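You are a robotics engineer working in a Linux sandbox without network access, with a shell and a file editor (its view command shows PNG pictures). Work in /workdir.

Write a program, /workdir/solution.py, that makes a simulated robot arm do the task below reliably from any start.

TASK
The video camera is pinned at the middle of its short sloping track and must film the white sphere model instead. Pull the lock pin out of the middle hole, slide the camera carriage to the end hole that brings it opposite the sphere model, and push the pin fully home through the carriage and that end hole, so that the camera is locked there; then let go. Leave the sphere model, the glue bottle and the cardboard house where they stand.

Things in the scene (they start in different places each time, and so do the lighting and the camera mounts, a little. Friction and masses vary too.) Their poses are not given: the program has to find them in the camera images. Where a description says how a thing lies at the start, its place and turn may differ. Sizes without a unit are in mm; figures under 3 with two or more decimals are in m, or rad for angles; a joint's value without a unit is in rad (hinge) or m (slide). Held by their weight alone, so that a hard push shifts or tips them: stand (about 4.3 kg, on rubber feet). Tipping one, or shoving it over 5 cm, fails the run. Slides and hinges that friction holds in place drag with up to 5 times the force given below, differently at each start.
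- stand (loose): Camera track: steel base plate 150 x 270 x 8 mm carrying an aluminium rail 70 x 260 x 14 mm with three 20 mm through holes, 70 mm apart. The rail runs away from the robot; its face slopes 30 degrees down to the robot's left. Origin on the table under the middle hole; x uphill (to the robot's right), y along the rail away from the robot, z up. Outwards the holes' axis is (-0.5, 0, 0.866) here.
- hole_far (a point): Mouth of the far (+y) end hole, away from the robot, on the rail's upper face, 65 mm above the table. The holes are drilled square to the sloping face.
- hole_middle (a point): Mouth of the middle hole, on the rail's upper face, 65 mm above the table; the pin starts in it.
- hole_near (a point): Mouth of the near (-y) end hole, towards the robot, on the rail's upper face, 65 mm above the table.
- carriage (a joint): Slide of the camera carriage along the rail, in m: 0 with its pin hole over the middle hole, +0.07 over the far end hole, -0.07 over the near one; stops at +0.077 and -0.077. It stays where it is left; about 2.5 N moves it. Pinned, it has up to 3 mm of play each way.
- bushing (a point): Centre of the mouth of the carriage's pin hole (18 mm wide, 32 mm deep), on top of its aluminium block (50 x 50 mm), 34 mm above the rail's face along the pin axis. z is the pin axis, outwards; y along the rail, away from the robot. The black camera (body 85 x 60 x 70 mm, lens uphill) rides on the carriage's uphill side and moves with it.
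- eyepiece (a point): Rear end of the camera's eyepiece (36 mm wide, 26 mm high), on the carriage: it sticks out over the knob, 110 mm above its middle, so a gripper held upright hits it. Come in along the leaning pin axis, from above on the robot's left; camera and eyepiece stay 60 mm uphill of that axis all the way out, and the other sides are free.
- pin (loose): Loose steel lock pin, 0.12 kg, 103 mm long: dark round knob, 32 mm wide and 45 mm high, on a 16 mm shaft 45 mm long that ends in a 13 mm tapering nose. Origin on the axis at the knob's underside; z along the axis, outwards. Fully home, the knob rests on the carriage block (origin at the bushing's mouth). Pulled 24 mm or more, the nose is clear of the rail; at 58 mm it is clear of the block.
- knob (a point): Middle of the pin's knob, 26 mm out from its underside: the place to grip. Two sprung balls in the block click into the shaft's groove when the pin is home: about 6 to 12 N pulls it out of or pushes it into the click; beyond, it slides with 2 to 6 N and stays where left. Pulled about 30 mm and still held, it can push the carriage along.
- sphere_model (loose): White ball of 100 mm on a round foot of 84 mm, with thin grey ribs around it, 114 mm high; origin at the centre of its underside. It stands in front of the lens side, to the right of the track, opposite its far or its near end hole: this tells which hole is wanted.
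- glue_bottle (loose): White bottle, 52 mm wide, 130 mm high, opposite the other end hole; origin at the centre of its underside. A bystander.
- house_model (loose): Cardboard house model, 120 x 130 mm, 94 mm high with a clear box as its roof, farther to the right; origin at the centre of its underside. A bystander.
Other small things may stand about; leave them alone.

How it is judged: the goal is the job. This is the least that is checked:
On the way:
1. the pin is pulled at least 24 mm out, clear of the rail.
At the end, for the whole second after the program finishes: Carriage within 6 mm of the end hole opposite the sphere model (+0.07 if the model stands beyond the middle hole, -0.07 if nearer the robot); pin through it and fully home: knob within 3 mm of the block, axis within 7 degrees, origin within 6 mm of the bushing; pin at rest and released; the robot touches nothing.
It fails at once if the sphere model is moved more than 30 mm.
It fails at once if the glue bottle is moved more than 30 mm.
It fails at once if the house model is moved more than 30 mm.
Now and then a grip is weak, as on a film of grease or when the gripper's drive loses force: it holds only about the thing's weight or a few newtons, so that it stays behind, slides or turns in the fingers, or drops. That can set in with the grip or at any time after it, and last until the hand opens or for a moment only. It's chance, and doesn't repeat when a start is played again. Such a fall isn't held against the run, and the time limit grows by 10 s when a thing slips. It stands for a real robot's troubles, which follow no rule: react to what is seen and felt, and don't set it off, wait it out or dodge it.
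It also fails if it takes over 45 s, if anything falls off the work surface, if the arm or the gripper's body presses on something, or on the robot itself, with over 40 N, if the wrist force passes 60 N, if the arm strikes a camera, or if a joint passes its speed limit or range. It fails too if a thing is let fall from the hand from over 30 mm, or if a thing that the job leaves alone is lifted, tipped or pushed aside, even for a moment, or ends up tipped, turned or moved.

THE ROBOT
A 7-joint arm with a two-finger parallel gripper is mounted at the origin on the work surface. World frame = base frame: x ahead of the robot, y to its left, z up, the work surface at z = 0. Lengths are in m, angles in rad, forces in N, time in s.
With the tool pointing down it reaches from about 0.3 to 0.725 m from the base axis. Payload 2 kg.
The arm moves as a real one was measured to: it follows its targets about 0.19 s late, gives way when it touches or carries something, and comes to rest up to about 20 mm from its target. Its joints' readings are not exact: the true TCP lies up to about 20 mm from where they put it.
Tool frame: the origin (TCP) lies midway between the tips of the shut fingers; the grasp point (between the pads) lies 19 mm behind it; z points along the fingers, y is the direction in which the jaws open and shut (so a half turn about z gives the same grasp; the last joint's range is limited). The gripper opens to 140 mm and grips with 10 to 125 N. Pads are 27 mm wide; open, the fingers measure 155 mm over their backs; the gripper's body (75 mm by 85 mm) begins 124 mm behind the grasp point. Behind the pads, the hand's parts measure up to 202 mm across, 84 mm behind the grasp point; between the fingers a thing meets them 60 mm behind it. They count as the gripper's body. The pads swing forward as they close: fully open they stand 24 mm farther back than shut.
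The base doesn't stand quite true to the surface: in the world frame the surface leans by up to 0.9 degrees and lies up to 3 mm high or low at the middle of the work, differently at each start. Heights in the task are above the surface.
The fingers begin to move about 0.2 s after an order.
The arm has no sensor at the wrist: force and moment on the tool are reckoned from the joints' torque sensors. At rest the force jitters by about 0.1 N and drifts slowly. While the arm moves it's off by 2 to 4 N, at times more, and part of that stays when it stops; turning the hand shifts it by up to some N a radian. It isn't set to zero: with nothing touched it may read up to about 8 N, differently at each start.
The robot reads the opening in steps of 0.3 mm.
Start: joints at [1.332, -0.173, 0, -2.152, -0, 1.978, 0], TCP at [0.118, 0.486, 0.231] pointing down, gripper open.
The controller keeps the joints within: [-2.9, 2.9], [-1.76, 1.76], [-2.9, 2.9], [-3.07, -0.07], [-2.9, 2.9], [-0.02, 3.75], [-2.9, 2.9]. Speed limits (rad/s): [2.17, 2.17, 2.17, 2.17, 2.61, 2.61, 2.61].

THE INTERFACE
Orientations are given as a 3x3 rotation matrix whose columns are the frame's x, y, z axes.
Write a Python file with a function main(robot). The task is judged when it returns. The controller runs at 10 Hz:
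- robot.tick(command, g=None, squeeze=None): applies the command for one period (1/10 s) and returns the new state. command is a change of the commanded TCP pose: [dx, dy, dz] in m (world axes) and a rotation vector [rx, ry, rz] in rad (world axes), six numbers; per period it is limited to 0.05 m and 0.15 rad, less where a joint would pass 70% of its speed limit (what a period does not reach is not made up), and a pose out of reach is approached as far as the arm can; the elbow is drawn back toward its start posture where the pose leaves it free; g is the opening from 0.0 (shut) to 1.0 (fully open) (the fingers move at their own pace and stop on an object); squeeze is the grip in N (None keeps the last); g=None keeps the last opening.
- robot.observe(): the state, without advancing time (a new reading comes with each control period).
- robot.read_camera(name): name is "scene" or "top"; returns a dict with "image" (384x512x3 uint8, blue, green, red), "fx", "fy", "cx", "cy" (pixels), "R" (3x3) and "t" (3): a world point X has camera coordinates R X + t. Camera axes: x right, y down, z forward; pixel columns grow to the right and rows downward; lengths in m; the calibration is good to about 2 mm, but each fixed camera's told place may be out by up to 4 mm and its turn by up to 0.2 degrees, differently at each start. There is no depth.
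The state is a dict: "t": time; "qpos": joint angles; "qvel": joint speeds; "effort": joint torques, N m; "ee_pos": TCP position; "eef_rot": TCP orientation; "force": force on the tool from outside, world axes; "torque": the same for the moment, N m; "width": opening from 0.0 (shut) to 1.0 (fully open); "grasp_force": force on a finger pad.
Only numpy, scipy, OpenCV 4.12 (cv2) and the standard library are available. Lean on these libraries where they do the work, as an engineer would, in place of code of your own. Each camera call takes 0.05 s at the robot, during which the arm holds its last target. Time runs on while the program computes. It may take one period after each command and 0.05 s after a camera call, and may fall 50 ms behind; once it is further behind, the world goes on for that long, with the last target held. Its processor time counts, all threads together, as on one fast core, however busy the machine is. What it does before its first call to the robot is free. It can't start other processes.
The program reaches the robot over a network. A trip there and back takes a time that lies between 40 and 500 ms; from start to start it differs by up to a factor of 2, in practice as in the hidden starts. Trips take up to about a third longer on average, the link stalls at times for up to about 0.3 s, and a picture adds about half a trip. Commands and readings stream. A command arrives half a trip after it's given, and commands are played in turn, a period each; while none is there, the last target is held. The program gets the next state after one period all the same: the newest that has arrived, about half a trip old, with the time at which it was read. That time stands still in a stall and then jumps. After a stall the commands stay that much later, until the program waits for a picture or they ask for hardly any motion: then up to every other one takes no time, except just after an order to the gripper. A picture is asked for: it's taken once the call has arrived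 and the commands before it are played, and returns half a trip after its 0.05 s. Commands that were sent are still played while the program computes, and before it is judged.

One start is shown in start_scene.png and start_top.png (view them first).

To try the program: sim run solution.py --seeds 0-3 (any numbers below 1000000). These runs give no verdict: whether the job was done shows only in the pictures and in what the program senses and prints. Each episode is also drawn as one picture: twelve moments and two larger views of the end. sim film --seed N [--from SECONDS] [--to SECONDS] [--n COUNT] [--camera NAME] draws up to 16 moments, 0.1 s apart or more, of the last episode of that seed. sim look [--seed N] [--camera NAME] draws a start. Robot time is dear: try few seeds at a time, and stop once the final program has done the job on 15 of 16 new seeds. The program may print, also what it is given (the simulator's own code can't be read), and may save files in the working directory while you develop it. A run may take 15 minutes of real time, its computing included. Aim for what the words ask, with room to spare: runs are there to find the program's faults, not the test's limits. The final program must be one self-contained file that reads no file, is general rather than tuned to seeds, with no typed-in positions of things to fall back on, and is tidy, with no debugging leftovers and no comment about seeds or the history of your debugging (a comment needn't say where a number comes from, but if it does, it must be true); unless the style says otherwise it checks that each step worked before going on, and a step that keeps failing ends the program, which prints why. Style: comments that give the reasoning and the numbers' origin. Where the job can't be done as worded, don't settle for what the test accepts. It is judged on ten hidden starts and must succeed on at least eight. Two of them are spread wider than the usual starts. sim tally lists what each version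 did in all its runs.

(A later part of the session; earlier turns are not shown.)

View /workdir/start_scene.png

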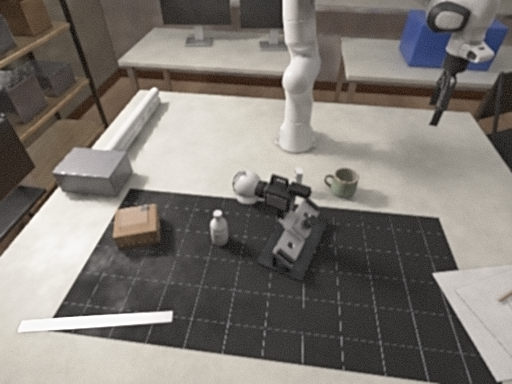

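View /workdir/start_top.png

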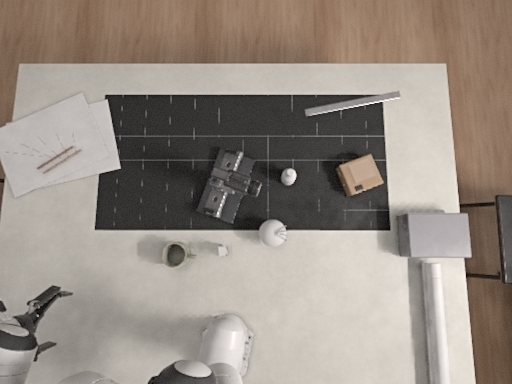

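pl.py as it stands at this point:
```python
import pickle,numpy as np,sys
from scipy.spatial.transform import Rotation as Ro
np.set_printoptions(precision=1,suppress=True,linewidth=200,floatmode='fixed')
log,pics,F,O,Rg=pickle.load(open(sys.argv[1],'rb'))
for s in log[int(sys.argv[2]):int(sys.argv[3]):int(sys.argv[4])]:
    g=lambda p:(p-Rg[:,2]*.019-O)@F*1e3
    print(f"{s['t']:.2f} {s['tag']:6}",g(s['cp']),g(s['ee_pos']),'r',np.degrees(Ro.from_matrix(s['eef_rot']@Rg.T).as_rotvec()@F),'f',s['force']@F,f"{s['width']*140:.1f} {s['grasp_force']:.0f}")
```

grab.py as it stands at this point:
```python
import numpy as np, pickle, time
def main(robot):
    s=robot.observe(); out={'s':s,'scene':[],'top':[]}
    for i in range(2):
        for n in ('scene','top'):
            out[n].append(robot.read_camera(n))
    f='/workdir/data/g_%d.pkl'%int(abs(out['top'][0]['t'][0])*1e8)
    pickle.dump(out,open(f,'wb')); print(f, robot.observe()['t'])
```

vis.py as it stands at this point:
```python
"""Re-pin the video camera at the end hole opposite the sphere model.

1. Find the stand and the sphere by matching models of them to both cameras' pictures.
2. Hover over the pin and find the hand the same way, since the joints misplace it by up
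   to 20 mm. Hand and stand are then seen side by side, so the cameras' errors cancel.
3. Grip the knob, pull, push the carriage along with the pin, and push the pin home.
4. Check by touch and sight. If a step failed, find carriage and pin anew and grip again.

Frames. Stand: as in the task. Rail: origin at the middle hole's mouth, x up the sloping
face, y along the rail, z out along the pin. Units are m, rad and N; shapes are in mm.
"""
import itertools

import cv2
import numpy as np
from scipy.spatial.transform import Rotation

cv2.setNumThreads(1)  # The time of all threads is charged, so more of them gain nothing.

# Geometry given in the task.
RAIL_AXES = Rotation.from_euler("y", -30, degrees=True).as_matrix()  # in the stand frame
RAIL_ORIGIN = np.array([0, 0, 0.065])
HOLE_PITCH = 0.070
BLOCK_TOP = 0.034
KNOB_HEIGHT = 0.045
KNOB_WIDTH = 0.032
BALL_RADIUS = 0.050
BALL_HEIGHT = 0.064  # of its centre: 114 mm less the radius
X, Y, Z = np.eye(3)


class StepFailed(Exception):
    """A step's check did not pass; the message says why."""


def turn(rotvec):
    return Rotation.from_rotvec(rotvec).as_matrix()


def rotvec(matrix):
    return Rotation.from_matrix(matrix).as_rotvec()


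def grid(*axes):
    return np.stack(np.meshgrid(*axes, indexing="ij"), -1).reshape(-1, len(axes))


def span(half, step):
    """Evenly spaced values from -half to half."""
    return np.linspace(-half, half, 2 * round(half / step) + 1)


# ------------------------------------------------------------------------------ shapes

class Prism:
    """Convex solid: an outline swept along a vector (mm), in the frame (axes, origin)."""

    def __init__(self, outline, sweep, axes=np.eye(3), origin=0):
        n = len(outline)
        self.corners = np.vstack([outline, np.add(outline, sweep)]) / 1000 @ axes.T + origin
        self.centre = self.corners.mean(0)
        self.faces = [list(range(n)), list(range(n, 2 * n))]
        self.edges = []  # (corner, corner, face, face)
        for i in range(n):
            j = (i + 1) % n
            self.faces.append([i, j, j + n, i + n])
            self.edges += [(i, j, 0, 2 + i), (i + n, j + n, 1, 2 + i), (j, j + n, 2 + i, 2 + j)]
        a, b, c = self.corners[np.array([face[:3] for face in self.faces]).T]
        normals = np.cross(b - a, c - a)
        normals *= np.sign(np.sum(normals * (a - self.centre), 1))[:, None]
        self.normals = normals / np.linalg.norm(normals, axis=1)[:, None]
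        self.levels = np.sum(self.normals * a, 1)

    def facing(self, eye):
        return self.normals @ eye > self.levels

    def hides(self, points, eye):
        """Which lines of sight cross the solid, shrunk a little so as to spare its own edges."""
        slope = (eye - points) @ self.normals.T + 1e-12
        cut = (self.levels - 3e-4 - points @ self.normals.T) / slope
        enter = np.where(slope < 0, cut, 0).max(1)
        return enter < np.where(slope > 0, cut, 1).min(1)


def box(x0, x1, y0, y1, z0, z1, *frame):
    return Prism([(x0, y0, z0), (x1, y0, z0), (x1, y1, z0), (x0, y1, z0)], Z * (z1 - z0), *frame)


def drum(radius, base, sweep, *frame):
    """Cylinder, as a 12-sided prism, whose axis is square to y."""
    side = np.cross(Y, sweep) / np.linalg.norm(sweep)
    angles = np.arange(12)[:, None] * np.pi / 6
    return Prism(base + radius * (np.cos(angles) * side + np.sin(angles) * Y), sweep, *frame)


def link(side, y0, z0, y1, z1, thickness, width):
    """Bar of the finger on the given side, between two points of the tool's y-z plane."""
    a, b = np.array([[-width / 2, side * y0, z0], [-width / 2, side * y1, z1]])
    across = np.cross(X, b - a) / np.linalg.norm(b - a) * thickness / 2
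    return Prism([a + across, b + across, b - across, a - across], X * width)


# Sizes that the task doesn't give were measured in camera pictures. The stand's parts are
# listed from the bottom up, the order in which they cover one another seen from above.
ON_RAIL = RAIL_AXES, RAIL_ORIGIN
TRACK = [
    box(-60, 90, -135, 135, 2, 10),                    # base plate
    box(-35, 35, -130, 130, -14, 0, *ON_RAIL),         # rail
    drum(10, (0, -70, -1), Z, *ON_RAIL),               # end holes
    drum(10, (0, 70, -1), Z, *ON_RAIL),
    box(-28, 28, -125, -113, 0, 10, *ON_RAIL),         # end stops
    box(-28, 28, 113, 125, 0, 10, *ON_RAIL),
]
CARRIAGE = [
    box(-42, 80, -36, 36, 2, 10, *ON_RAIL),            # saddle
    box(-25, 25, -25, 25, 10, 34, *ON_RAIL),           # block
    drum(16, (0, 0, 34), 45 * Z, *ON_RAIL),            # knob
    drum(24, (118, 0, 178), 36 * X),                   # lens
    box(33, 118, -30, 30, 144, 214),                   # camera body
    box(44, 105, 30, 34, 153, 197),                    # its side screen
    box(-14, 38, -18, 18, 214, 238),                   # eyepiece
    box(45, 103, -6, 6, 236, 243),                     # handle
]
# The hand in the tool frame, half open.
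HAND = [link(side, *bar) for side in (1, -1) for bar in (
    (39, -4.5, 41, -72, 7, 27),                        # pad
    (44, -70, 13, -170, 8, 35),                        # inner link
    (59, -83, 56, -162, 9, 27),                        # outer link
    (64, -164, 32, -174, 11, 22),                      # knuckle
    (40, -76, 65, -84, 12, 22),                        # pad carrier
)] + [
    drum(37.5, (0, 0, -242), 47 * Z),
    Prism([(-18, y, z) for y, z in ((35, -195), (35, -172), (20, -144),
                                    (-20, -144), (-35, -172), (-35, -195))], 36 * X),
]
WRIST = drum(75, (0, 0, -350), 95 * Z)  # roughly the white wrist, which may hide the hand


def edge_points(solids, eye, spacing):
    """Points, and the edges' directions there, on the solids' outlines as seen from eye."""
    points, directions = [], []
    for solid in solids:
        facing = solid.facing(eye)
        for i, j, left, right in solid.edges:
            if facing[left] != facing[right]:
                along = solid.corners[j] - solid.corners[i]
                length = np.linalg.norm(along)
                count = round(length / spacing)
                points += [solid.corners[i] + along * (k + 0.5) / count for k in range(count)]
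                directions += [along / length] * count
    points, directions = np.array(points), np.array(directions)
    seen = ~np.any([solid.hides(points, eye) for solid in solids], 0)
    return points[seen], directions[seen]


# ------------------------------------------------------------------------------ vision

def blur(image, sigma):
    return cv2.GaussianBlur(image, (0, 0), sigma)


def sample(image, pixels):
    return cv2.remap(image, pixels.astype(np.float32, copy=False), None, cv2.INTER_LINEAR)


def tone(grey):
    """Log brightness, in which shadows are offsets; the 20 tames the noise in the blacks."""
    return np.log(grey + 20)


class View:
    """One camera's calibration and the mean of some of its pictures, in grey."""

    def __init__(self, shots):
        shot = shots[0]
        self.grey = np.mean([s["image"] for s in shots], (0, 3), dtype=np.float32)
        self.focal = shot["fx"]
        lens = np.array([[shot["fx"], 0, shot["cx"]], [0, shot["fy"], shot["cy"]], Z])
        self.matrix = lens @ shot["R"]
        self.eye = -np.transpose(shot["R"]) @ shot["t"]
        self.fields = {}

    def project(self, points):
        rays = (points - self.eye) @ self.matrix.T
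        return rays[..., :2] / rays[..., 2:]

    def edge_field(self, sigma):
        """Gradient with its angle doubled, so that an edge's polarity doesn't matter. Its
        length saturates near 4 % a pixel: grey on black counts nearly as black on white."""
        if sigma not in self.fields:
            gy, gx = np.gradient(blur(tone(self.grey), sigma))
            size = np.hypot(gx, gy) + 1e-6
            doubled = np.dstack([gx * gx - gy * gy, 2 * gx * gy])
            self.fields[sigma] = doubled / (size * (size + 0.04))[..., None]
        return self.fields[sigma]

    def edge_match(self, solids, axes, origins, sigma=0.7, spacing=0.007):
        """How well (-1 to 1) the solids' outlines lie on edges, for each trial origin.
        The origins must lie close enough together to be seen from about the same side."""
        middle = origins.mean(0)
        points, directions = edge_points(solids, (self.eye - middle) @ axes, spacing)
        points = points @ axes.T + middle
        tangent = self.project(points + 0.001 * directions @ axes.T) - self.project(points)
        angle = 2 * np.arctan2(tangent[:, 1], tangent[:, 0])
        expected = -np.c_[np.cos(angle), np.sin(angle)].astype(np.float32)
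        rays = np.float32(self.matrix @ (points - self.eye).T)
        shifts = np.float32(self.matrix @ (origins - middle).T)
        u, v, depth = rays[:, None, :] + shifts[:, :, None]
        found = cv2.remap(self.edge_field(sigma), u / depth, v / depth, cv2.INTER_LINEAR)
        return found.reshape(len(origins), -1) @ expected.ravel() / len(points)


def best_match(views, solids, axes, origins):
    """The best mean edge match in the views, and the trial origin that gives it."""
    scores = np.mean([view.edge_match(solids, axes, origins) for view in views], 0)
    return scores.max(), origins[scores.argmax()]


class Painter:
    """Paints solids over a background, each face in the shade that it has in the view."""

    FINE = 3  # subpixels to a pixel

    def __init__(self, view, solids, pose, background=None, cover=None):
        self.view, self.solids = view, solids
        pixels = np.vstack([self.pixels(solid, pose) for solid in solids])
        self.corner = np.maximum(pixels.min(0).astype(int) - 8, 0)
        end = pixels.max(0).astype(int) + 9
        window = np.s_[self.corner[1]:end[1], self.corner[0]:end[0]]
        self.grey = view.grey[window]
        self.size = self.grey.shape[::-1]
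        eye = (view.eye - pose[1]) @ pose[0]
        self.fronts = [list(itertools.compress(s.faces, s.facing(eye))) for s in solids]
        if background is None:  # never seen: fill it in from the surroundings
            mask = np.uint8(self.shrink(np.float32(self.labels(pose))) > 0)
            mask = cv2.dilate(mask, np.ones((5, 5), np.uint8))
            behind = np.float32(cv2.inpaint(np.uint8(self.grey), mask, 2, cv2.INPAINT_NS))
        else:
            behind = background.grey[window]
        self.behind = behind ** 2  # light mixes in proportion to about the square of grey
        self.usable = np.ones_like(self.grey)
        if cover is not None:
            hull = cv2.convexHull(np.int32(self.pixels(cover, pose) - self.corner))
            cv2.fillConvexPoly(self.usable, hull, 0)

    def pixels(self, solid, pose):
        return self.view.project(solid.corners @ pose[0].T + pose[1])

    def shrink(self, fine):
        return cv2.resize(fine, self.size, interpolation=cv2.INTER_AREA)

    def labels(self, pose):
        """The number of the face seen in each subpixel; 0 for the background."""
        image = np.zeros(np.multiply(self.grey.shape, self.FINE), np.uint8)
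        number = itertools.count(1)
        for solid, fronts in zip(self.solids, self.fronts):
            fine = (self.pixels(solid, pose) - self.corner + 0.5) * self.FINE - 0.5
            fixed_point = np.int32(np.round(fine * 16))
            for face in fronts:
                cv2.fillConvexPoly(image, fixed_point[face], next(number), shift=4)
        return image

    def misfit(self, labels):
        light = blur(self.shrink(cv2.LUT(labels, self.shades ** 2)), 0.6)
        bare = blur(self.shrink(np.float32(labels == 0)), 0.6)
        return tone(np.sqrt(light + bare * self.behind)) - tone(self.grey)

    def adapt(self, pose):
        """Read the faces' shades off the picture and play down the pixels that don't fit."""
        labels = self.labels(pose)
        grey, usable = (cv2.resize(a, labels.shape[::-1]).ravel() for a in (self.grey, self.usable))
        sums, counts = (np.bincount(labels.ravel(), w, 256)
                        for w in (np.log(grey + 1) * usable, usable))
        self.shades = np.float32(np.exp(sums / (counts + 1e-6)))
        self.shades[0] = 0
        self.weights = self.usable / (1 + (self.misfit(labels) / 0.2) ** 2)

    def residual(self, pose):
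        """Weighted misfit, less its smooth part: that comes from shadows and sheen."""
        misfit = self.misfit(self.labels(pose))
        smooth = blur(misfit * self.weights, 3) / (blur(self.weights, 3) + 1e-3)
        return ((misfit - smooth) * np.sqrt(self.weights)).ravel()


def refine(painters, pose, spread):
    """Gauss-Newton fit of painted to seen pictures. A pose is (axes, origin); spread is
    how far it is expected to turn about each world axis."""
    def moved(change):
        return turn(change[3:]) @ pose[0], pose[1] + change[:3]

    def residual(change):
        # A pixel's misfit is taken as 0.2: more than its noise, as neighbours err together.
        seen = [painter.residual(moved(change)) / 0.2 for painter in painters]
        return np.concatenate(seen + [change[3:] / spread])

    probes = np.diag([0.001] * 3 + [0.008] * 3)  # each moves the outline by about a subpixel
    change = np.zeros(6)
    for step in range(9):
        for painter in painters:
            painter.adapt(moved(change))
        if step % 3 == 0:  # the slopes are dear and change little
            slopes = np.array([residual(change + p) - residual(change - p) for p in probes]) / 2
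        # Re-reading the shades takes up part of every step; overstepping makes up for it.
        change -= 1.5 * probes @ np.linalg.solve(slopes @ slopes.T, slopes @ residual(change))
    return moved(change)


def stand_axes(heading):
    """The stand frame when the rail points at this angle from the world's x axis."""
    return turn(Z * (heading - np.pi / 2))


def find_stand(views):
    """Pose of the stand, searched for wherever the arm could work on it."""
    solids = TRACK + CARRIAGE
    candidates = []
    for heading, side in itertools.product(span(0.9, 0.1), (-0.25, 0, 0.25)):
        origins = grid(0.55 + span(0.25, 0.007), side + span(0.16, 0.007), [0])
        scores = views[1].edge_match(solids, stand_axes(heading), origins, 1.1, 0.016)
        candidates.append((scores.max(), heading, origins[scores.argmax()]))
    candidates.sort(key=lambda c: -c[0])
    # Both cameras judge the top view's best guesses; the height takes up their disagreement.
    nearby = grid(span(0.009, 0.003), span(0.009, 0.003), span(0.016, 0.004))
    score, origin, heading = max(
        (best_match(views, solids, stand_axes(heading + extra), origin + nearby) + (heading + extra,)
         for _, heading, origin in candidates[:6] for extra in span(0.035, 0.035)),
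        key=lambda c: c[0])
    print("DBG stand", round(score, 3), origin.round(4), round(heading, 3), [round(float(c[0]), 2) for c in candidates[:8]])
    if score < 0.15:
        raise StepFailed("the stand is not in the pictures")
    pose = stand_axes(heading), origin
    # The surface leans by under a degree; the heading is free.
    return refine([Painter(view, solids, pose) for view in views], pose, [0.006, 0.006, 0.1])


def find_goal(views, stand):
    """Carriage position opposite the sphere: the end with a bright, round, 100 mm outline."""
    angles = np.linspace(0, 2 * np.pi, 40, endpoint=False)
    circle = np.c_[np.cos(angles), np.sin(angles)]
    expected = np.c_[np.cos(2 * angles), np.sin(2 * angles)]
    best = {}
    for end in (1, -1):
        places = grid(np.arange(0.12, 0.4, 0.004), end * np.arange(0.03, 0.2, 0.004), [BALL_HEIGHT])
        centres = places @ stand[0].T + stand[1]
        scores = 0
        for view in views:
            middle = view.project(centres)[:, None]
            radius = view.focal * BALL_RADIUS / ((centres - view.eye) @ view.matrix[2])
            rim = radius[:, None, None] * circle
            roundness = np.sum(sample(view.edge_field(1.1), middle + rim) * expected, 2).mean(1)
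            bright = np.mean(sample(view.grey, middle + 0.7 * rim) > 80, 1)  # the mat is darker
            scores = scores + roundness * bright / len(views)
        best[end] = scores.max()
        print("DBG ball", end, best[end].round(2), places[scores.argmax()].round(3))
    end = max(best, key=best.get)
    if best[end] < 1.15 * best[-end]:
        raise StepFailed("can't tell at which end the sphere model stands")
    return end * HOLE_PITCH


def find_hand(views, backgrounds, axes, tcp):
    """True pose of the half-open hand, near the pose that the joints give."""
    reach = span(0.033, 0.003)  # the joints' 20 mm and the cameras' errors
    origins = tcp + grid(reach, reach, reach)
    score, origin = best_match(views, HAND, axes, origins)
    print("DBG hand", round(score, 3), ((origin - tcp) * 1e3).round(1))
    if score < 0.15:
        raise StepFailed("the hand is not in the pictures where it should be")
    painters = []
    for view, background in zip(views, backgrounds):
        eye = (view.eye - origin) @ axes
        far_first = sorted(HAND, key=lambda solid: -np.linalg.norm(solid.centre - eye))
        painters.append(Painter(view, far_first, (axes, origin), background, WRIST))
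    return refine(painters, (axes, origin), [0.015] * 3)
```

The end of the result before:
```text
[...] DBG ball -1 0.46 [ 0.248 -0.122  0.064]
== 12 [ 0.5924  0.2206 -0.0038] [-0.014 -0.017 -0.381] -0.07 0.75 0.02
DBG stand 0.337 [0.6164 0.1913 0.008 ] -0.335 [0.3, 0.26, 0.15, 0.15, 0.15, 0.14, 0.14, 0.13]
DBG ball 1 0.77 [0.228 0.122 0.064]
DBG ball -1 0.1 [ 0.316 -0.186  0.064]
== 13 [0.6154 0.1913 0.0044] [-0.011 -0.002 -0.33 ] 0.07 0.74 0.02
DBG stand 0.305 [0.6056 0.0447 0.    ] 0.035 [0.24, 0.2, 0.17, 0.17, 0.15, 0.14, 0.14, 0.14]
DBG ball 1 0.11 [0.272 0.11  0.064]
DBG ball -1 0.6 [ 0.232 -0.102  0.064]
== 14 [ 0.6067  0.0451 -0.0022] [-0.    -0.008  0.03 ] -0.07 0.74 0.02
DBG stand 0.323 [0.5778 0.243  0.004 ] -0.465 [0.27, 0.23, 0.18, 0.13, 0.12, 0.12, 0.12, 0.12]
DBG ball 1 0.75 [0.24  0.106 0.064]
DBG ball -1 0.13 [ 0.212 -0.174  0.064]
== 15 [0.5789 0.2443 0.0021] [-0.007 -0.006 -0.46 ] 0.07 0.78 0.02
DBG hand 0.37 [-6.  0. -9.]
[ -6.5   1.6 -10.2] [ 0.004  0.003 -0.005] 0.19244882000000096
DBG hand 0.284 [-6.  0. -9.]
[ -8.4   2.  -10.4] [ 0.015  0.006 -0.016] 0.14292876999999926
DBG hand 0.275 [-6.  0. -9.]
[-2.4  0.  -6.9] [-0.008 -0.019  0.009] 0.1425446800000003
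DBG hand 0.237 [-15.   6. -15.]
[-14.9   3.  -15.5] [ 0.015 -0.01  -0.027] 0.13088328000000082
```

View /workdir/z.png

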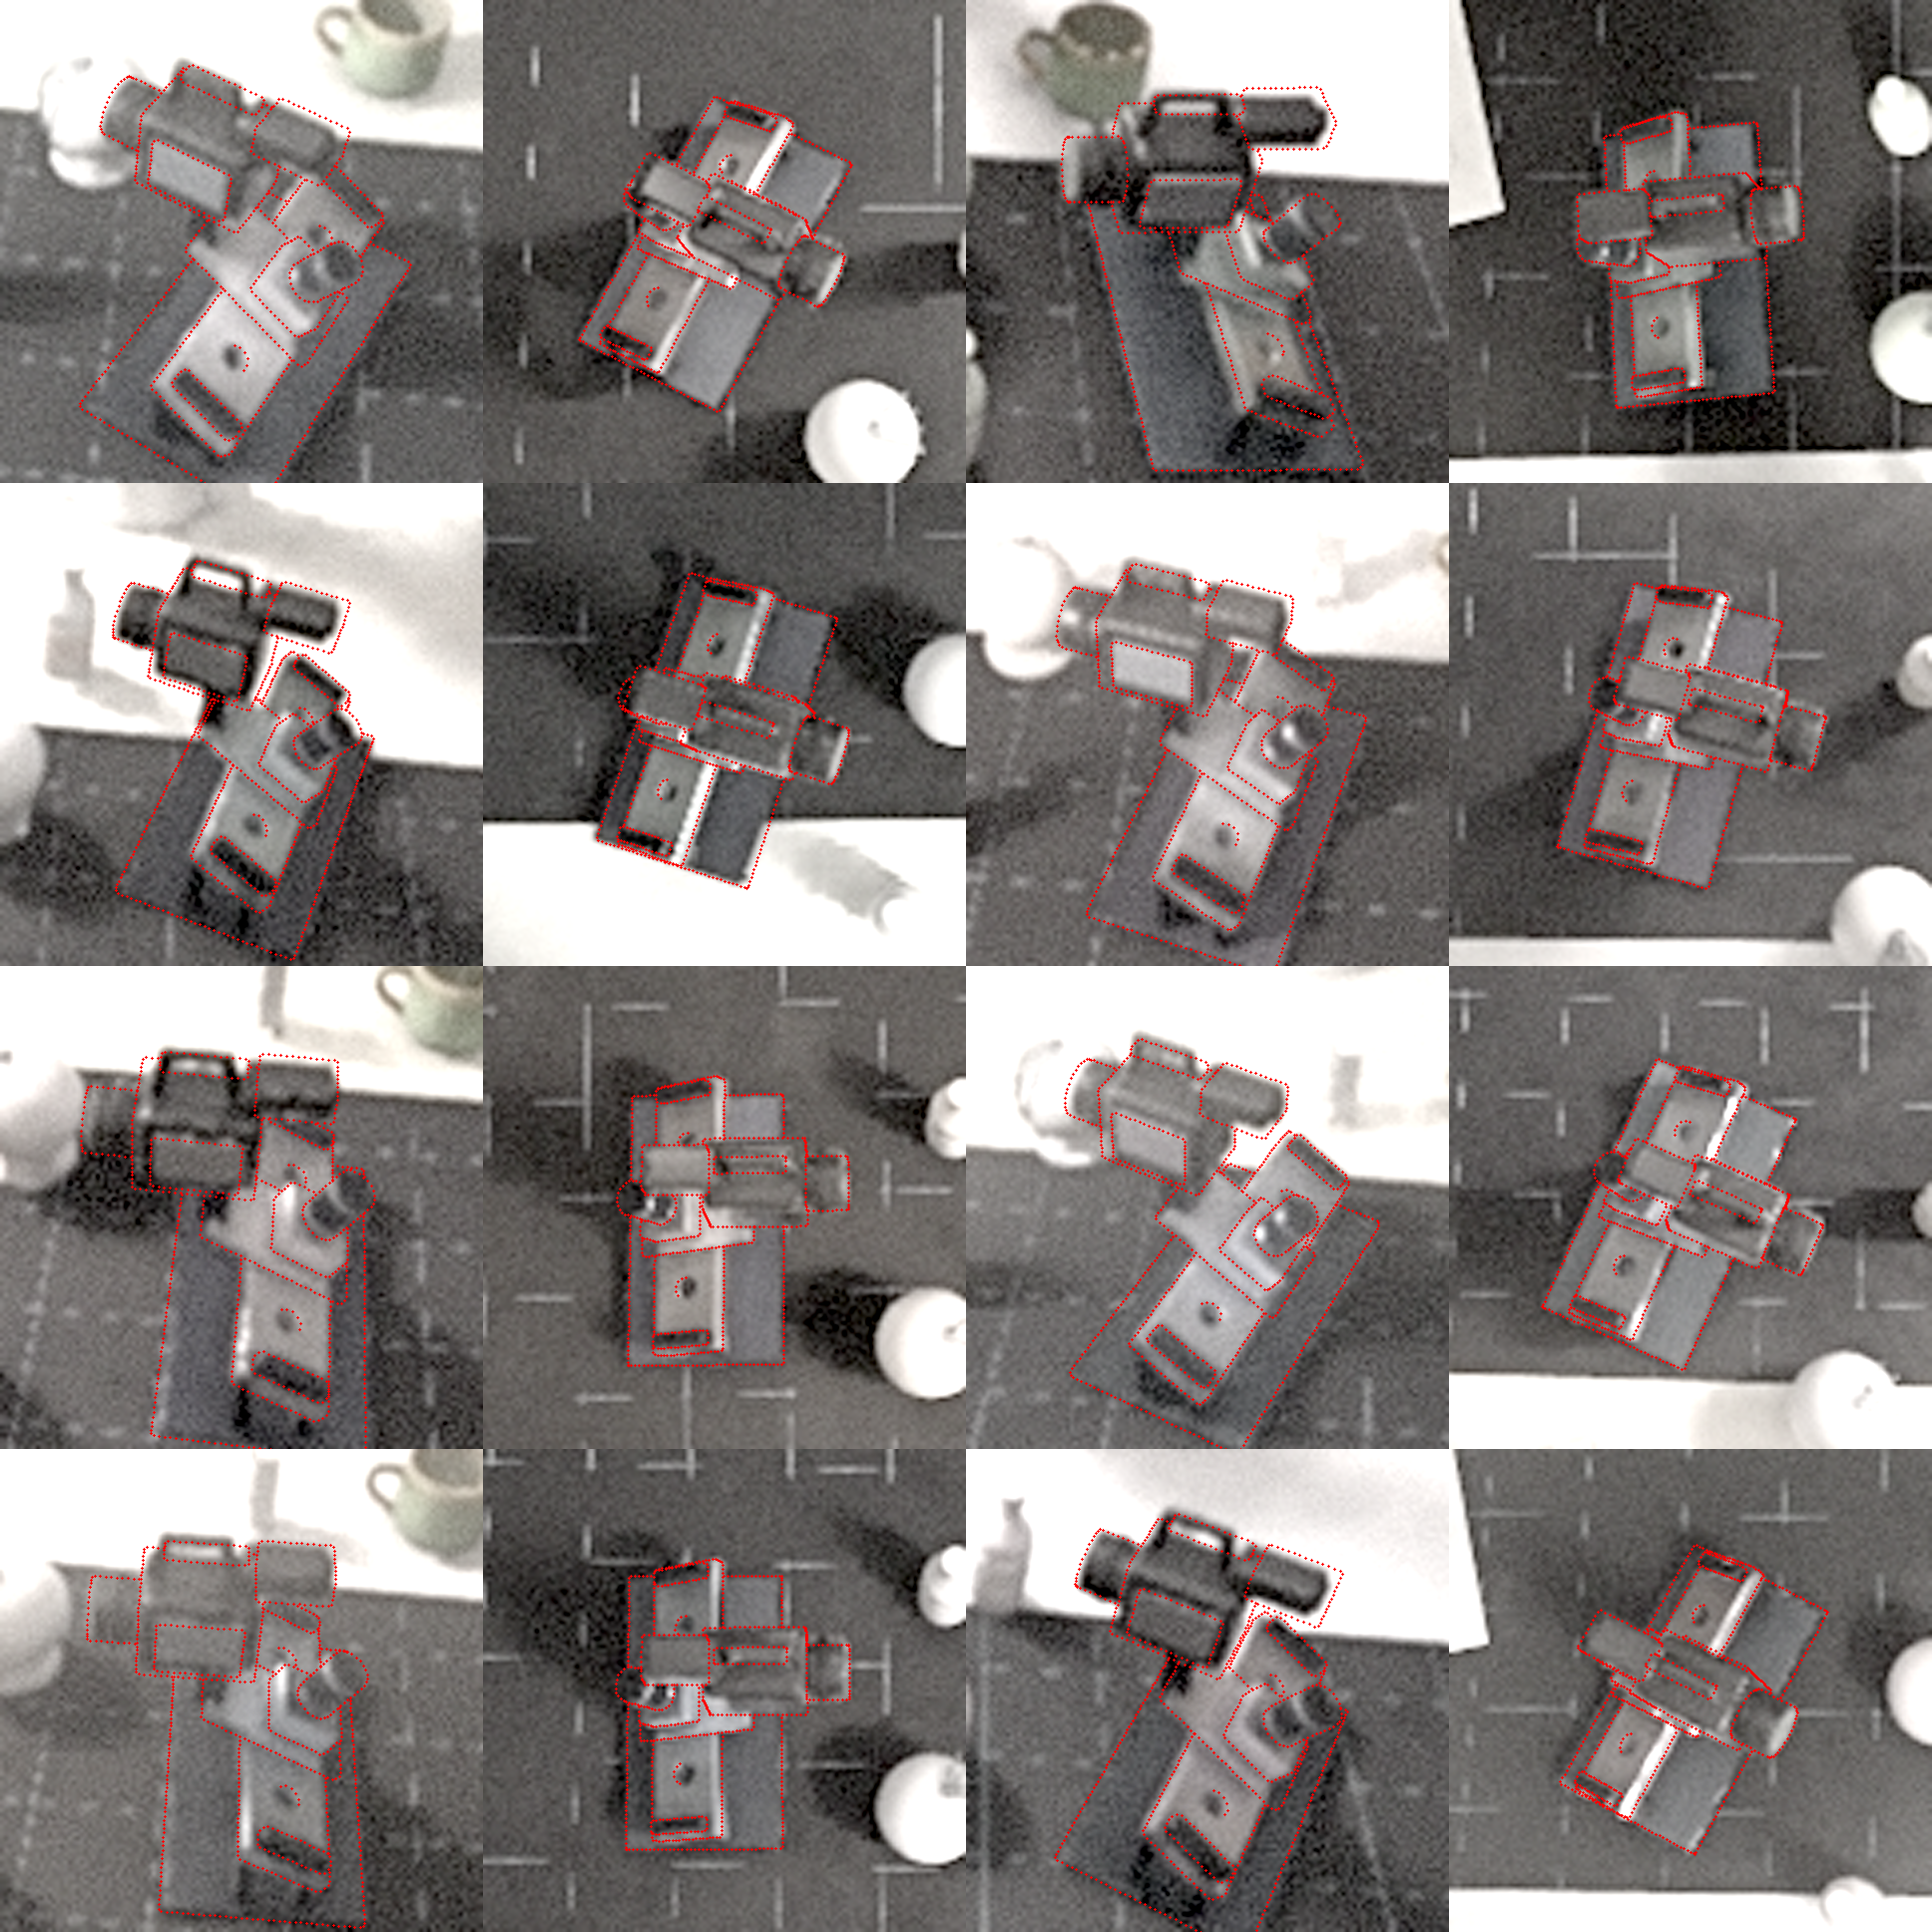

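```bash
cd /workdir; sed -i 's/\[0.006, 0.006, 0.1\]/[0.003, 0.003, 0.1]/' vis.py; cat > ctl.py <<'E'


# ------------------------------------------------------------------------------ arm

FULL_OPENING = 0.140
PAD_SETBACK = 0.019
LAG = 4


class Arm:
    def __init__(self, robot, stand, lean):
        self.robot = robot
        self.state = robot.observe()
        self.axes, self.origin = stand[0] @ RAIL_AXES, stand[0] @ RAIL_ORIGIN + stand[1]
        fingers = np.array([0, np.sin(lean), -np.cos(lean)])
        self.attitude = np.c_[np.cross(X, fingers), X, fingers]
        self.twist, self.shift = np.eye(3), np.zeros(3)
        self.bias = np.zeros(3)
        self.sent = [np.zeros(6)] * LAG
        self.forces = [self.state["force"]]
        self.fresh = True

    @property
    def tool(self):
        return self.axes.T @ self.twist @ self.state["eef_rot"]

    @property
    def pos(self):
        return (self.state["ee_pos"] + self.shift - self.origin) @ self.axes - PAD_SETBACK * self.tool[:, 2]

    @property
    def force(self):
        return (np.mean(self.forces[-2:], 0) - self.bias) @ self.axes

    @property
    def width(self):
        return self.state["width"] * FULL_OPENING

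    def tare(self):
        self.bias = np.mean(self.forces[-6:], 0)

    def tick(self, step=np.zeros(6), **gripper):
        before = self.state["t"]
        self.state = self.robot.tick(np.r_[self.axes @ step[:3], self.axes @ step[3:]], **gripper)
        self.fresh = self.state["t"] > before
        self.sent.append(step)
        self.forces.append(self.state["force"])

    def wait(self, ticks, **gripper):
        for _ in range(ticks):
            self.tick(**gripper)

    def move(self, goal, speed, tolerance=0.002, soft=(), until=None, ticks=50):
        for _ in range(ticks):
            error = np.r_[goal - self.pos, rotvec(self.attitude @ self.tool.T)]
            error[list(soft)] = 0
            if until and until():
                return False
            if np.all(np.abs(error[:3]) < tolerance) and np.linalg.norm(error[3:]) < 0.03+np.max(tolerance)*3:
                return True
            for axis in soft:
                f = self.force[axis]
                error[axis] = (f - np.clip(f, -2, 2)) / 800
            step = 0.5 * (error - np.sum(self.sent[-LAG:], 0))
            for part, limit, ramp in ((np.s_[:3], speed / 10, 0.006), (np.s_[3:], 0.13, 0.03)):
                limit = min(limit, np.linalg.norm(self.sent[-1][part]) + ramp)
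                step[part] *= limit / max(limit, np.linalg.norm(step[part]))
            self.tick(step * self.fresh)
        return False


def look(robot, counts=(1, 1)):
    return [View([robot.read_camera(name) for _ in range(count)]) for name, count in zip(("scene", "top"), counts)]


def choose_lean(stand, goal):
    for lean in np.radians(np.arange(22, 50, 2)):
        wrist = np.array([0, max(goal, 0), 0.12]) + 0.332 * np.array([0, -np.sin(lean), np.cos(lean)])
        wrist = stand[0] @ (RAIL_AXES @ wrist + RAIL_ORIGIN) + stand[1]
        if np.linalg.norm(wrist - 0.333 * Z) < 0.72:
            break
    return lean


def main(robot):
    first = look(robot, (2, 2))
    stand = find_stand(first)
    goal = find_goal(first, stand)
    lean = choose_lean(stand, goal); print("DBG lean", np.degrees(lean), goal)
    arm = Arm(robot, stand, lean)
    arm.tick(g=0.5)
    att = arm.attitude
    for roll in (-0.9, 0):
        arm.attitude = att @ turn(Z * roll)
        arm.move([-0.02, -0.02, 0.19], 0.35, 0.008)
        arm.wait(3)
        views = look(robot, (1, 2)); arm.tick()
        hand = find_hand(views, first, arm.state["eef_rot"], arm.state["ee_pos"])
        print("DBG", ((hand[1] - arm.state["ee_pos"]) * 1e3).round(1), rotvec(hand[0] @ arm.state["eef_rot"].T).round(3))
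    arm.shift = hand[1] - arm.state["ee_pos"]
    arm.move([0, 0, 0.115], 0.15, 0.006)
    arm.move([0, 0, 0.066], 0.06)
    arm.wait(2); arm.tare()
    arm.wait(9, g=0, squeeze=80)
    home = arm.pos
    arm.move(home + 0.032 * Z, 0.025, soft=(0, 1), until=lambda: np.linalg.norm(arm.force) > 28)
    arm.wait(3); look(robot)
    arm.move(home + 0.032 * Z + goal * Y, 0.04, 0.0015, soft=(0,), until=lambda: np.linalg.norm(arm.force) > 22)
    arm.wait(3); look(robot)
    arm.move(home - 0.015 * Z + goal * Y, 0.025, soft=(0, 1), until=lambda: np.linalg.norm(arm.force) > 24)
    arm.wait(5); look(robot)
    for _ in range(8): arm.tick(np.r_[arm.force / 800 / 6, 0, 0, 0])
    arm.wait(7, g=0.5)
    arm.move([0, goal, 0.14], 0.1, 0.006)
    look(robot)
E
cat > rec.py <<'E'


_main = main
def main(robot):
    import pickle, sys, traceback
    log, pics = [], []
    tick0 = Arm.tick
    def tick(self, *a, **k):
        tick0(self, *a, **k)
        f = sys._getframe(1)
        while f.f_code.co_name in ('move', 'wait', 'steer', 'tick'): f = f.f_back
        log.append(dict(self.state, pos=self.pos, f=self.force, cmd=np.sum(self.sent, 0), r=rotvec(self.tool @ self.attitude.T), tag=f'{f.f_code.co_name}:{f.f_lineno}'))
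    Arm.tick = tick
    class R:
        def __getattr__(s, n): return getattr(robot, n)
        def read_camera(s, n):
            c = robot.read_camera(n); pics.append((n, c, len(log), robot.observe())); return c
    try: _main(R())
    except Exception: traceback.print_exc(file=sys.stdout)
    finally:
        f = '/workdir/data/g_%d.pkl' % int(abs(pics[0][1]['t'][0]) * 1e8)
        pickle.dump((log, pics), open(f, 'wb')); print(f)
E
cat > go.sh <<'E'
#!/bin/bash
# usage: go.sh seeds [fault file]
cd /workdir; cat vis.py ctl.py $2 rec.py > dev.py; sim run dev.py --seeds $1 > o.txt; grep -v 'data/g_' o.txt
python3 - <<'P'
import re,os
for m in re.finditer(r'seed (\d+):(?:(?!seed \d+:).)*?(/workdir/data/g_\d+.pkl)',open('o.txt').read(),re.S): os.rename(m[2],f'data/r{m[1]}.pkl')
P
E
cat > pl.py <<'E'
import pickle,numpy as np,sys
log,pics=pickle.load(open(f'data/r{sys.argv[1]}.pkl','rb'))
f=lambda v:' '.join(f'{x:6.1f}' for x in v)
L=[s for s in log if float(sys.argv[2])<=s['t']<=float(sys.argv[3])];o=L[0]['cmd'][:3]-L[0]['pos']
for s in L[::int(sys.argv[4])]:
    print(f"{s['t']:5.2f} {s['tag']:14} c",f((s['cmd'][:3]-o)*1e3),'| p',f(s['pos']*1e3),'| r',f(np.degrees(s['r'])),'| f',f(s['f']),f"| {s['width']*140:.1f} {s['grasp_force']:.0f}")
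E
chmod +x go.sh; bash go.sh 2; python3 pl.py 2 5 50 2
```

```text
seed 2: ran (27.06 s, 1.02 s of it while the program computed)
  peaks (forces smoothed over 0.04 s; joint_speed as a share of its limit): {'wrist_N': 6.75, 'joint_speed': 0.47}
  printed:
    DBG stand 0.337 [0.6512 0.1153 0.008 ] -0.435 [0.27, 0.27, 0.22, 0.21, 0.18, 0.17, 0.16, 0.16]
    DBG ball 1 0.76 [0.228 0.102 0.064]
    DBG ball -1 0.09 [ 0.388 -0.17   0.064]
    DBG lean 36.0 0.07
    DBG hand 0.265 [ 0.  0. -9.]
    DBG [ -5.6   2.2 -11.7] [-0.001  0.046  0.013]
    DBG hand 0.337 [-3.  0. -9.]
    DBG [ -3.2   1.9 -10.1] [-0.001  0.016  0.009]
seed 2 drawn, picture: /workdir/pics/film_18_2.png
1 run
 5.03 main:470       c  -21.7  -25.5  192.5 | p  -21.7  -25.5  192.5 | r    0.4   -0.2   -0.0 | f   -0.6   -0.8   -1.7 | 70.1 0
 5.22 main:470       c  -21.7  -25.5  192.5 | p  -19.5  -22.3  192.0 | r    0.4   -0.2   -0.2 | f    0.3   -0.8   -1.8 | 70.1 0
 6.06 main:469       c  -22.1  -24.7  191.6 | p  -19.2  -21.6  191.8 | r    0.2  -30.6   41.4 | f    0.6   -1.6   -1.0 | 70.1 0
 6.26 main:469       c  -22.4  -24.1  190.9 | p  -19.1  -20.9  192.0 | r    0.3  -30.6   41.4 | f    0.3   -1.1   -1.3 | 70.1 0
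 6.46 main:469       c  -22.8  -25.4  190.6 | p  -18.2  -17.2  191.6 | r    0.3  -27.7   37.3 | f    0.2   -2.1   -2.7 | 70.1 0
 6.66 main:469       c  -23.8  -27.4  190.4 | p  -18.2  -15.5  189.8 | r    0.2  -20.5   27.7 | f    0.4   -1.0   -2.5 | 70.1 0
 6.86 main:469       c  -23.9  -28.0  191.0 | p  -19.5  -17.7  189.7 | r    0.2  -12.3   16.4 | f    0.1   -1.0   -1.8 | 70.1 0
 7.06 main:469       c  -23.4  -27.7  190.5 | p  -20.7  -19.8  190.6 | r    0.3   -7.8   10.1 | f    0.5   -1.5   -2.1 | 70.1 0
 7.26 main:469       c  -23.3  -28.0  190.1 | p  -20.2  -19.1  190.6 | r    0.3   -5.7    7.3 | f    0.3   -2.0   -2.0 | 70.1 0
 7.46 main:469       c  -23.7  -28.9  190.4 | p  -19.5  -18.2  190.2 | r    0.2   -3.0    3.7 | f   -0.5   -1.9   -2.2 | 70.1 0
 7.66 main:469       c  -23.7  -29.3  190.2 | p  -19.8  -18.5  190.3 | r    0.2   -1.8    2.1 | f    0.8   -1.8   -2.8 | 70.1 0
 7.86 main:470       c  -23.7  -29.3  190.2 | p  -20.0  -18.7  190.4 | r    0.2   -1.6    1.9 | f    0.3   -1.6   -3.0 | 70.1 0
 8.58 main:471       c  -23.7  -29.3  190.2 | p  -20.0  -18.7  190.4 | r    0.2   -1.4    1.6 | f    0.6   -1.4   -2.7 | 70.1 0
 8.85 main:475       c  -17.6  -23.9  174.2 | p  -25.4  -22.4  181.9 | r    0.2   -1.4    1.6 | f    0.6   -1.2   -2.5 | 70.1 0
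 9.05 main:475       c   -7.4  -15.0  147.4 | p  -26.2  -20.9  178.4 | r    0.2   -0.6    0.6 | f   -0.2   -1.8   -1.3 | 70.1 0
 9.25 main:475       c    0.9  -11.1  134.3 | p  -23.7  -10.4  153.6 | r   -0.2   -0.2   -0.0 | f   -0.5   -1.5   -1.6 | 70.1 0
 9.45 main:475       c    5.2  -14.0  135.9 | p  -14.6    0.4  128.4 | r   -0.4   -0.7   -0.1 | f    0.9   -1.1   -2.0 | 70.1 0
 9.65 main:475       c    7.3  -13.7  131.2 | p   -8.2    0.2  125.6 | r   -0.4   -0.4   -0.3 | f    0.5   -1.1   -2.1 | 70.1 0
 9.85 main:475       c    8.6  -12.2  125.0 | p   -3.4   -1.2  127.6 | r   -0.2    0.2   -0.1 | f   -0.0   -1.7   -2.0 | 70.1 0
10.05 main:475       c    8.3  -12.7  124.5 | p   -1.0   -2.4  121.3 | r   -0.1   -0.0    0.1 | f   -0.2   -1.5   -1.9 | 70.1 0
10.25 main:476       c    8.4  -11.7  118.7 | p   -0.9   -3.4  116.7 | r   -0.1   -0.2   -0.0 | f    0.5   -1.3   -3.2 | 70.1 0
10.45 main:476       c    8.8  -11.0  106.7 | p   -1.8   -3.1  115.7 | r    0.1   -0.1   -0.0 | f   -0.0   -1.3   -2.1 | 70.1 0
10.65 main:476       c    9.3  -10.4   94.8 | p   -1.1   -1.4  105.4 | r    0.2   -0.1   -0.0 | f    0.1   -1.3   -1.2 | 70.1 0
10.85 main:476       c    9.3  -10.4   84.5 | p   -0.3   -0.4   92.1 | r    0.0   -0.1   -0.1 | f    0.9   -1.3   -2.6 | 70.1 0
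11.05 main:476       c    9.2  -10.6   81.6 | p   -0.3    0.1   80.5 | r    0.0   -0.1   -0.1 | f   -0.3   -1.1   -2.3 | 70.1 0
11.25 main:476       c    9.6  -10.5   79.7 | p   -0.4   -0.3   73.9 | r    0.0   -0.1    0.0 | f    0.0   -2.0   -1.9 | 70.1 0
11.45 main:476       c    9.6  -10.0   76.9 | p   -0.3   -1.1   72.7 | r   -0.0   -0.0    0.0 | f    1.0   -1.7   -1.7 | 70.1 0
11.65 main:476       c    9.6   -9.6   75.4 | p    0.1   -0.7   70.9 | r    0.0    0.1    0.0 | f    0.6   -1.6   -2.2 | 70.1 0
11.85 main:476       c    9.5   -9.8   74.9 | p    0.4   -0.4   68.2 | r   -0.0    0.0    0.0 | f    0.1   -0.5   -1.5 | 70.1 0
12.05 main:477       c    9.4   -9.7   74.8 | p    0.1   -0.6   67.4 | r   -0.1    0.0    0.1 | f    0.4   -0.6   -1.4 | 70.1 0
12.25 main:478       c    9.4   -9.7   74.8 | p   -0.4   -0.6   67.2 | r   -0.0    0.1    0.1 | f   -0.3   -0.1   -0.2 | 70.1 0
12.45 main:478       c    9.4   -9.7   74.8 | p   -0.6   -0.5   67.0 | r   -0.0    0.1    0.1 | f   -0.0    0.3   -0.2 | 69.2 0
12.65 main:478       c    9.4   -9.7   74.8 | p   -0.5   -0.2   67.7 | r    0.1    0.1    0.1 | f    0.7   -0.2   -0.6 | 28.0 80
12.85 main:478       c    9.4   -9.7   74.8 | p   -0.5   -0.3   67.5 | r    0.0    0.2    0.1 | f    1.7   -1.0    0.1 | 28.0 80
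13.05 main:478       c    9.4   -9.7   74.8 | p   -0.4   -0.2   67.1 | r   -0.0    0.2    0.1 | f    1.3   -0.5   -0.1 | 31.6 5
13.25 main:480       c    9.4   -9.7   79.8 | p   -0.5   -0.1   67.1 | r    0.0    0.2    0.2 | f    1.8   -0.8   -0.3 | 31.6 5
13.45 main:480       c    9.4   -9.7   84.8 | p   -0.6   -0.3   67.6 | r   -0.0    0.3    0.2 | f    2.3   -0.7   -1.2 | 31.6 5
13.65 main:480       c    9.5   -9.7   89.8 | p   -0.6   -0.5   70.3 | r    0.0    0.6    0.2 | f    1.2   -0.5   -1.1 | 31.6 5
13.85 main:480       c    9.4   -9.7   94.8 | p   -0.4   -1.3   74.0 | r    0.1    0.8    0.2 | f    1.2    0.3   -1.9 | 31.6 5
14.05 main:480       c    9.4   -9.7   99.8 | p   -0.4   -2.3   79.0 | r    0.2    0.8    0.0 | f    0.6   -0.5   -1.8 | 31.6 5
14.25 main:480       c    9.4   -9.7  104.8 | p   -0.8   -2.7   85.2 | r    0.4    0.8   -0.2 | f    0.7    0.1   -1.3 | 31.6 5
14.45 main:480       c    9.4   -9.7  107.4 | p   -1.3   -2.7   91.4 | r    0.6    0.9   -0.4 | f    0.6   -0.9   -1.7 | 31.3 5
14.65 main:480       c    9.4   -9.7  107.2 | p   -1.1   -3.0   96.9 | r    0.7    0.9   -0.6 | f    0.3   -1.4   -0.4 | 29.5 5
14.85 main:481       c    9.4   -9.7  107.1 | p   -1.8   -4.0  103.4 | r    0.9    0.7   -0.4 | f    0.8   -3.3    1.6 | 0.3 0
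15.05 main:481       c    9.4   -9.7  107.1 | p    0.2   -2.2  102.2 | r    0.7    0.4   -0.3 | f   -0.5   -1.2   -0.5 | 0.0 0
15.61 main:482       c    9.4   -1.7  106.8 | p    1.0   -1.4  101.8 | r    0.7    0.3   -0.3 | f   -0.2   -2.1   -0.1 | 0.0 0
15.81 main:482       c    9.4    6.3  106.5 | p    2.2    1.5  101.4 | r    0.5    0.1   -0.0 | f   -0.4   -1.9   -0.9 | 0.0 0
16.01 main:482       c    9.4   14.3  106.2 | p    3.9    9.5  101.0 | r    0.2   -0.0   -0.0 | f    0.4   -1.7    0.3 | 0.0 0
16.21 main:482       c    9.4   22.3  105.9 | p    4.1   16.6  101.3 | r    0.1   -0.0   -0.1 | f   -0.1   -1.2   -0.1 | 0.0 0
16.41 main:482       c    9.4   30.3  105.6 | p    4.2   23.6  101.0 | r   -0.0   -0.2   -0.1 | f   -0.6   -1.5   -0.4 | 0.0 0
16.61 main:482       c    9.4   38.3  105.3 | p    5.4   31.5   99.7 | r   -0.2   -0.3   -0.2 | f   -0.2   -1.4   -0.7 | 0.0 0
16.81 main:482       c    9.4   46.3  105.4 | p    6.4   38.8   98.9 | r   -0.3   -0.4   -0.3 | f    0.1   -0.9   -1.2 | 0.0 0
17.01 main:482       c    9.4   54.3  105.5 | p    7.3   45.7   98.7 | r   -0.4   -0.5   -0.4 | f   -0.1   -0.8   -1.0 | 0.0 0
17.21 main:482       c    9.4   60.6  105.6 | p    8.5   52.8   98.8 | r   -0.4   -0.5   -0.4 | f   -0.5   -1.5   -0.7 | 0.0 0
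17.41 main:482       c    9.4   62.7  105.6 | p    8.4   59.9   98.8 | r   -0.3   -0.4   -0.3 | f   -0.3   -1.5   -1.2 | 0.0 0
17.61 main:482       c    9.4   64.6  105.9 | p    8.0   63.7   98.5 | r   -0.2   -0.2   -0.2 | f   -0.1   -0.5   -1.2 | 0.0 0
17.81 main:482       c    9.4   66.4  106.1 | p    7.5   64.9   98.9 | r   -0.2   -0.2   -0.1 | f    0.2   -1.2   -0.7 | 0.0 0
18.01 main:482       c    9.4   67.3  105.7 | p    7.4   66.5   99.4 | r   -0.1   -0.1   -0.1 | f    0.1   -1.1   -0.7 | 0.0 0
18.21 main:482       c    9.4   67.8  105.7 | p    7.4   68.0   99.2 | r   -0.1   -0.0   -0.0 | f    0.2   -1.1    0.4 | 0.0 0
18.41 main:483       c    9.4   68.0  105.8 | p    7.4   68.6   98.8 | r   -0.1   -0.0   -0.0 | f   -0.3   -1.5    0.8 | 0.0 0
18.61 main:483       c    9.4   68.0  105.8 | p    7.3   68.9   98.9 | r   -0.1   -0.0   -0.0 | f   -0.4   -1.7    0.4 | 0.0 0
19.17 main:484       c    9.4   68.0  100.8 | p    7.3   69.1   98.9 | r   -0.1   -0.0   -0.0 | f   -0.7   -1.7    0.4 | 0.0 0
19.37 main:484       c    9.4   68.0   95.8 | p    7.2   69.3   98.8 | r   -0.1    0.0   -0.0 | f   -0.6   -1.6    0.3 | 0.0 0
19.57 main:484       c    9.4   68.0   90.8 | p    6.3   70.6   96.6 | r    0.0   -0.0    0.1 | f   -0.8   -1.6   -0.3 | 0.0 0
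19.77 main:484       c    9.4   68.0   85.8 | p    5.1   72.2   92.8 | r    0.0   -0.2    0.2 | f   -0.1   -0.7   -0.7 | 0.0 0
19.97 main:484       c    9.4   68.0   80.8 | p    4.1   73.4   88.6 | r   -0.0   -0.3    0.3 | f   -1.0   -1.0   -0.8 | 0.0 0
20.17 main:484       c    9.4   68.0   75.8 | p    3.7   73.6   83.6 | r   -0.1   -0.3    0.5 | f    0.3   -1.4   -1.1 | 0.0 0
20.37 main:484       c    9.4   68.0   70.8 | p    3.6   73.6   78.5 | r   -0.2   -0.4    0.7 | f   -0.3   -1.0   -1.1 | 0.0 0
20.57 main:484       c    9.4   68.0   65.8 | p    3.5   73.3   73.3 | r   -0.4   -0.5    1.0 | f   -0.2   -0.5   -0.5 | 0.0 0
20.77 main:484       c    9.4   68.0   60.8 | p    3.2   72.8   68.0 | r   -0.5   -0.4    1.0 | f   -0.1   -0.6   -0.0 | 0.0 0
20.97 main:484       c    9.4   68.0   56.8 | p    2.7   72.0   62.3 | r   -0.7   -0.1    0.8 | f   -0.2   -0.4   -0.7 | 0.0 0
21.17 main:484       c    9.4   68.0   56.1 | p    2.2   71.4   56.5 | r   -0.8    0.2    0.4 | f   -0.3   -1.6   -0.2 | 0.0 0
21.37 main:485       c    9.4   68.0   56.2 | p    2.2   71.4   52.0 | r   -0.6    0.3    0.1 | f   -0.4   -0.7   -0.5 | 0.0 0
21.57 main:485       c    9.4   68.0   56.2 | p    2.3   71.8   50.4 | r   -0.4    0.3    0.0 | f   -0.1   -0.7   -0.4 | 0.0 0
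21.77 main:485       c    9.4   68.0   56.2 | p    2.5   72.1   50.4 | r   -0.3    0.2   -0.0 | f    0.3   -0.6   -0.0 | 0.0 0
22.36 main:486       c    9.6   67.8   56.2 | p    2.6   72.2   50.4 | r   -0.3    0.2   -0.0 | f    0.5   -0.0   -0.5 | 0.0 0
22.56 main:486       c    9.8   67.8   55.9 | p    2.6   72.3   50.5 | r   -0.3    0.2   -0.0 | f    0.9   -0.0   -0.9 | 0.0 0
22.76 main:486       c   10.2   67.7   55.5 | p    2.7   72.3   50.3 | r   -0.2    0.2   -0.0 | f    1.0   -0.2   -0.9 | 0.0 0
22.96 main:486       c   10.6   67.6   55.2 | p    2.8   72.2   49.9 | r   -0.2    0.2   -0.1 | f    0.6   -0.4   -0.5 | 0.0 0
23.16 main:487       c   10.6   67.6   55.2 | p    2.8   72.2   49.4 | r   -0.2    0.1   -0.1 | f    1.0   -0.7    0.1 | 0.0 0
23.36 main:487       c   10.6   67.6   55.2 | p    2.9   72.2   49.2 | r   -0.2    0.1   -0.1 | f    0.8   -1.1    0.2 | 24.4 0
23.56 main:487       c   10.6   67.6   55.2 | p    2.0   72.3   49.4 | r   -0.1    0.2    0.0 | f   -0.1   -1.2    0.6 | 69.5 0
23.76 main:488       c   10.5   67.5   61.2 | p    1.6   72.3   49.4 | r   -0.1    0.3    0.0 | f   -0.8   -1.3   -0.3 | 70.1 0
23.96 main:488       c   10.1   67.0   81.2 | p    1.5   72.2   49.5 | r   -0.1    0.3    0.1 | f   -0.5   -1.1   -0.2 | 70.1 0
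24.16 main:488       c    9.9   66.4  101.2 | p   -1.4   74.7   59.3 | r    0.5    0.9    0.0 | f    0.2   -0.8   -1.1 | 70.1 0
24.36 main:488       c   11.1   64.1  121.0 | p   -2.0   77.7   81.1 | r    1.5    1.3   -0.7 | f    0.2   -0.8   -1.5 | 70.1 0
24.56 main:488       c   11.3   60.4  134.6 | p    0.2   76.3  103.4 | r    1.6    0.8   -1.0 | f    0.4   -0.2   -1.2 | 70.1 0
24.76 main:488       c    9.8   60.7  136.6 | p    1.7   72.7  122.9 | r    1.0    0.5   -0.6 | f    0.1   -1.2   -0.8 | 70.1 0
24.96 main:488       c    9.8   60.5  139.8 | p    1.7   71.3  130.4 | r    0.7    0.5   -0.3 | f    0.6    0.4   -0.1 | 70.1 0
25.16 main:488       c    9.0   59.5  143.7 | p    3.0   70.6  131.5 | r    0.4    0.3   -0.3 | f   -0.8   -0.3   -1.9 | 70.1 0
25.36 main:488       c    7.1   60.4  144.3 | p    2.9   69.6  135.3 | r    0.1    0.1   -0.1 | f   -0.5   -0.7   -1.9 | 70.1 0
```

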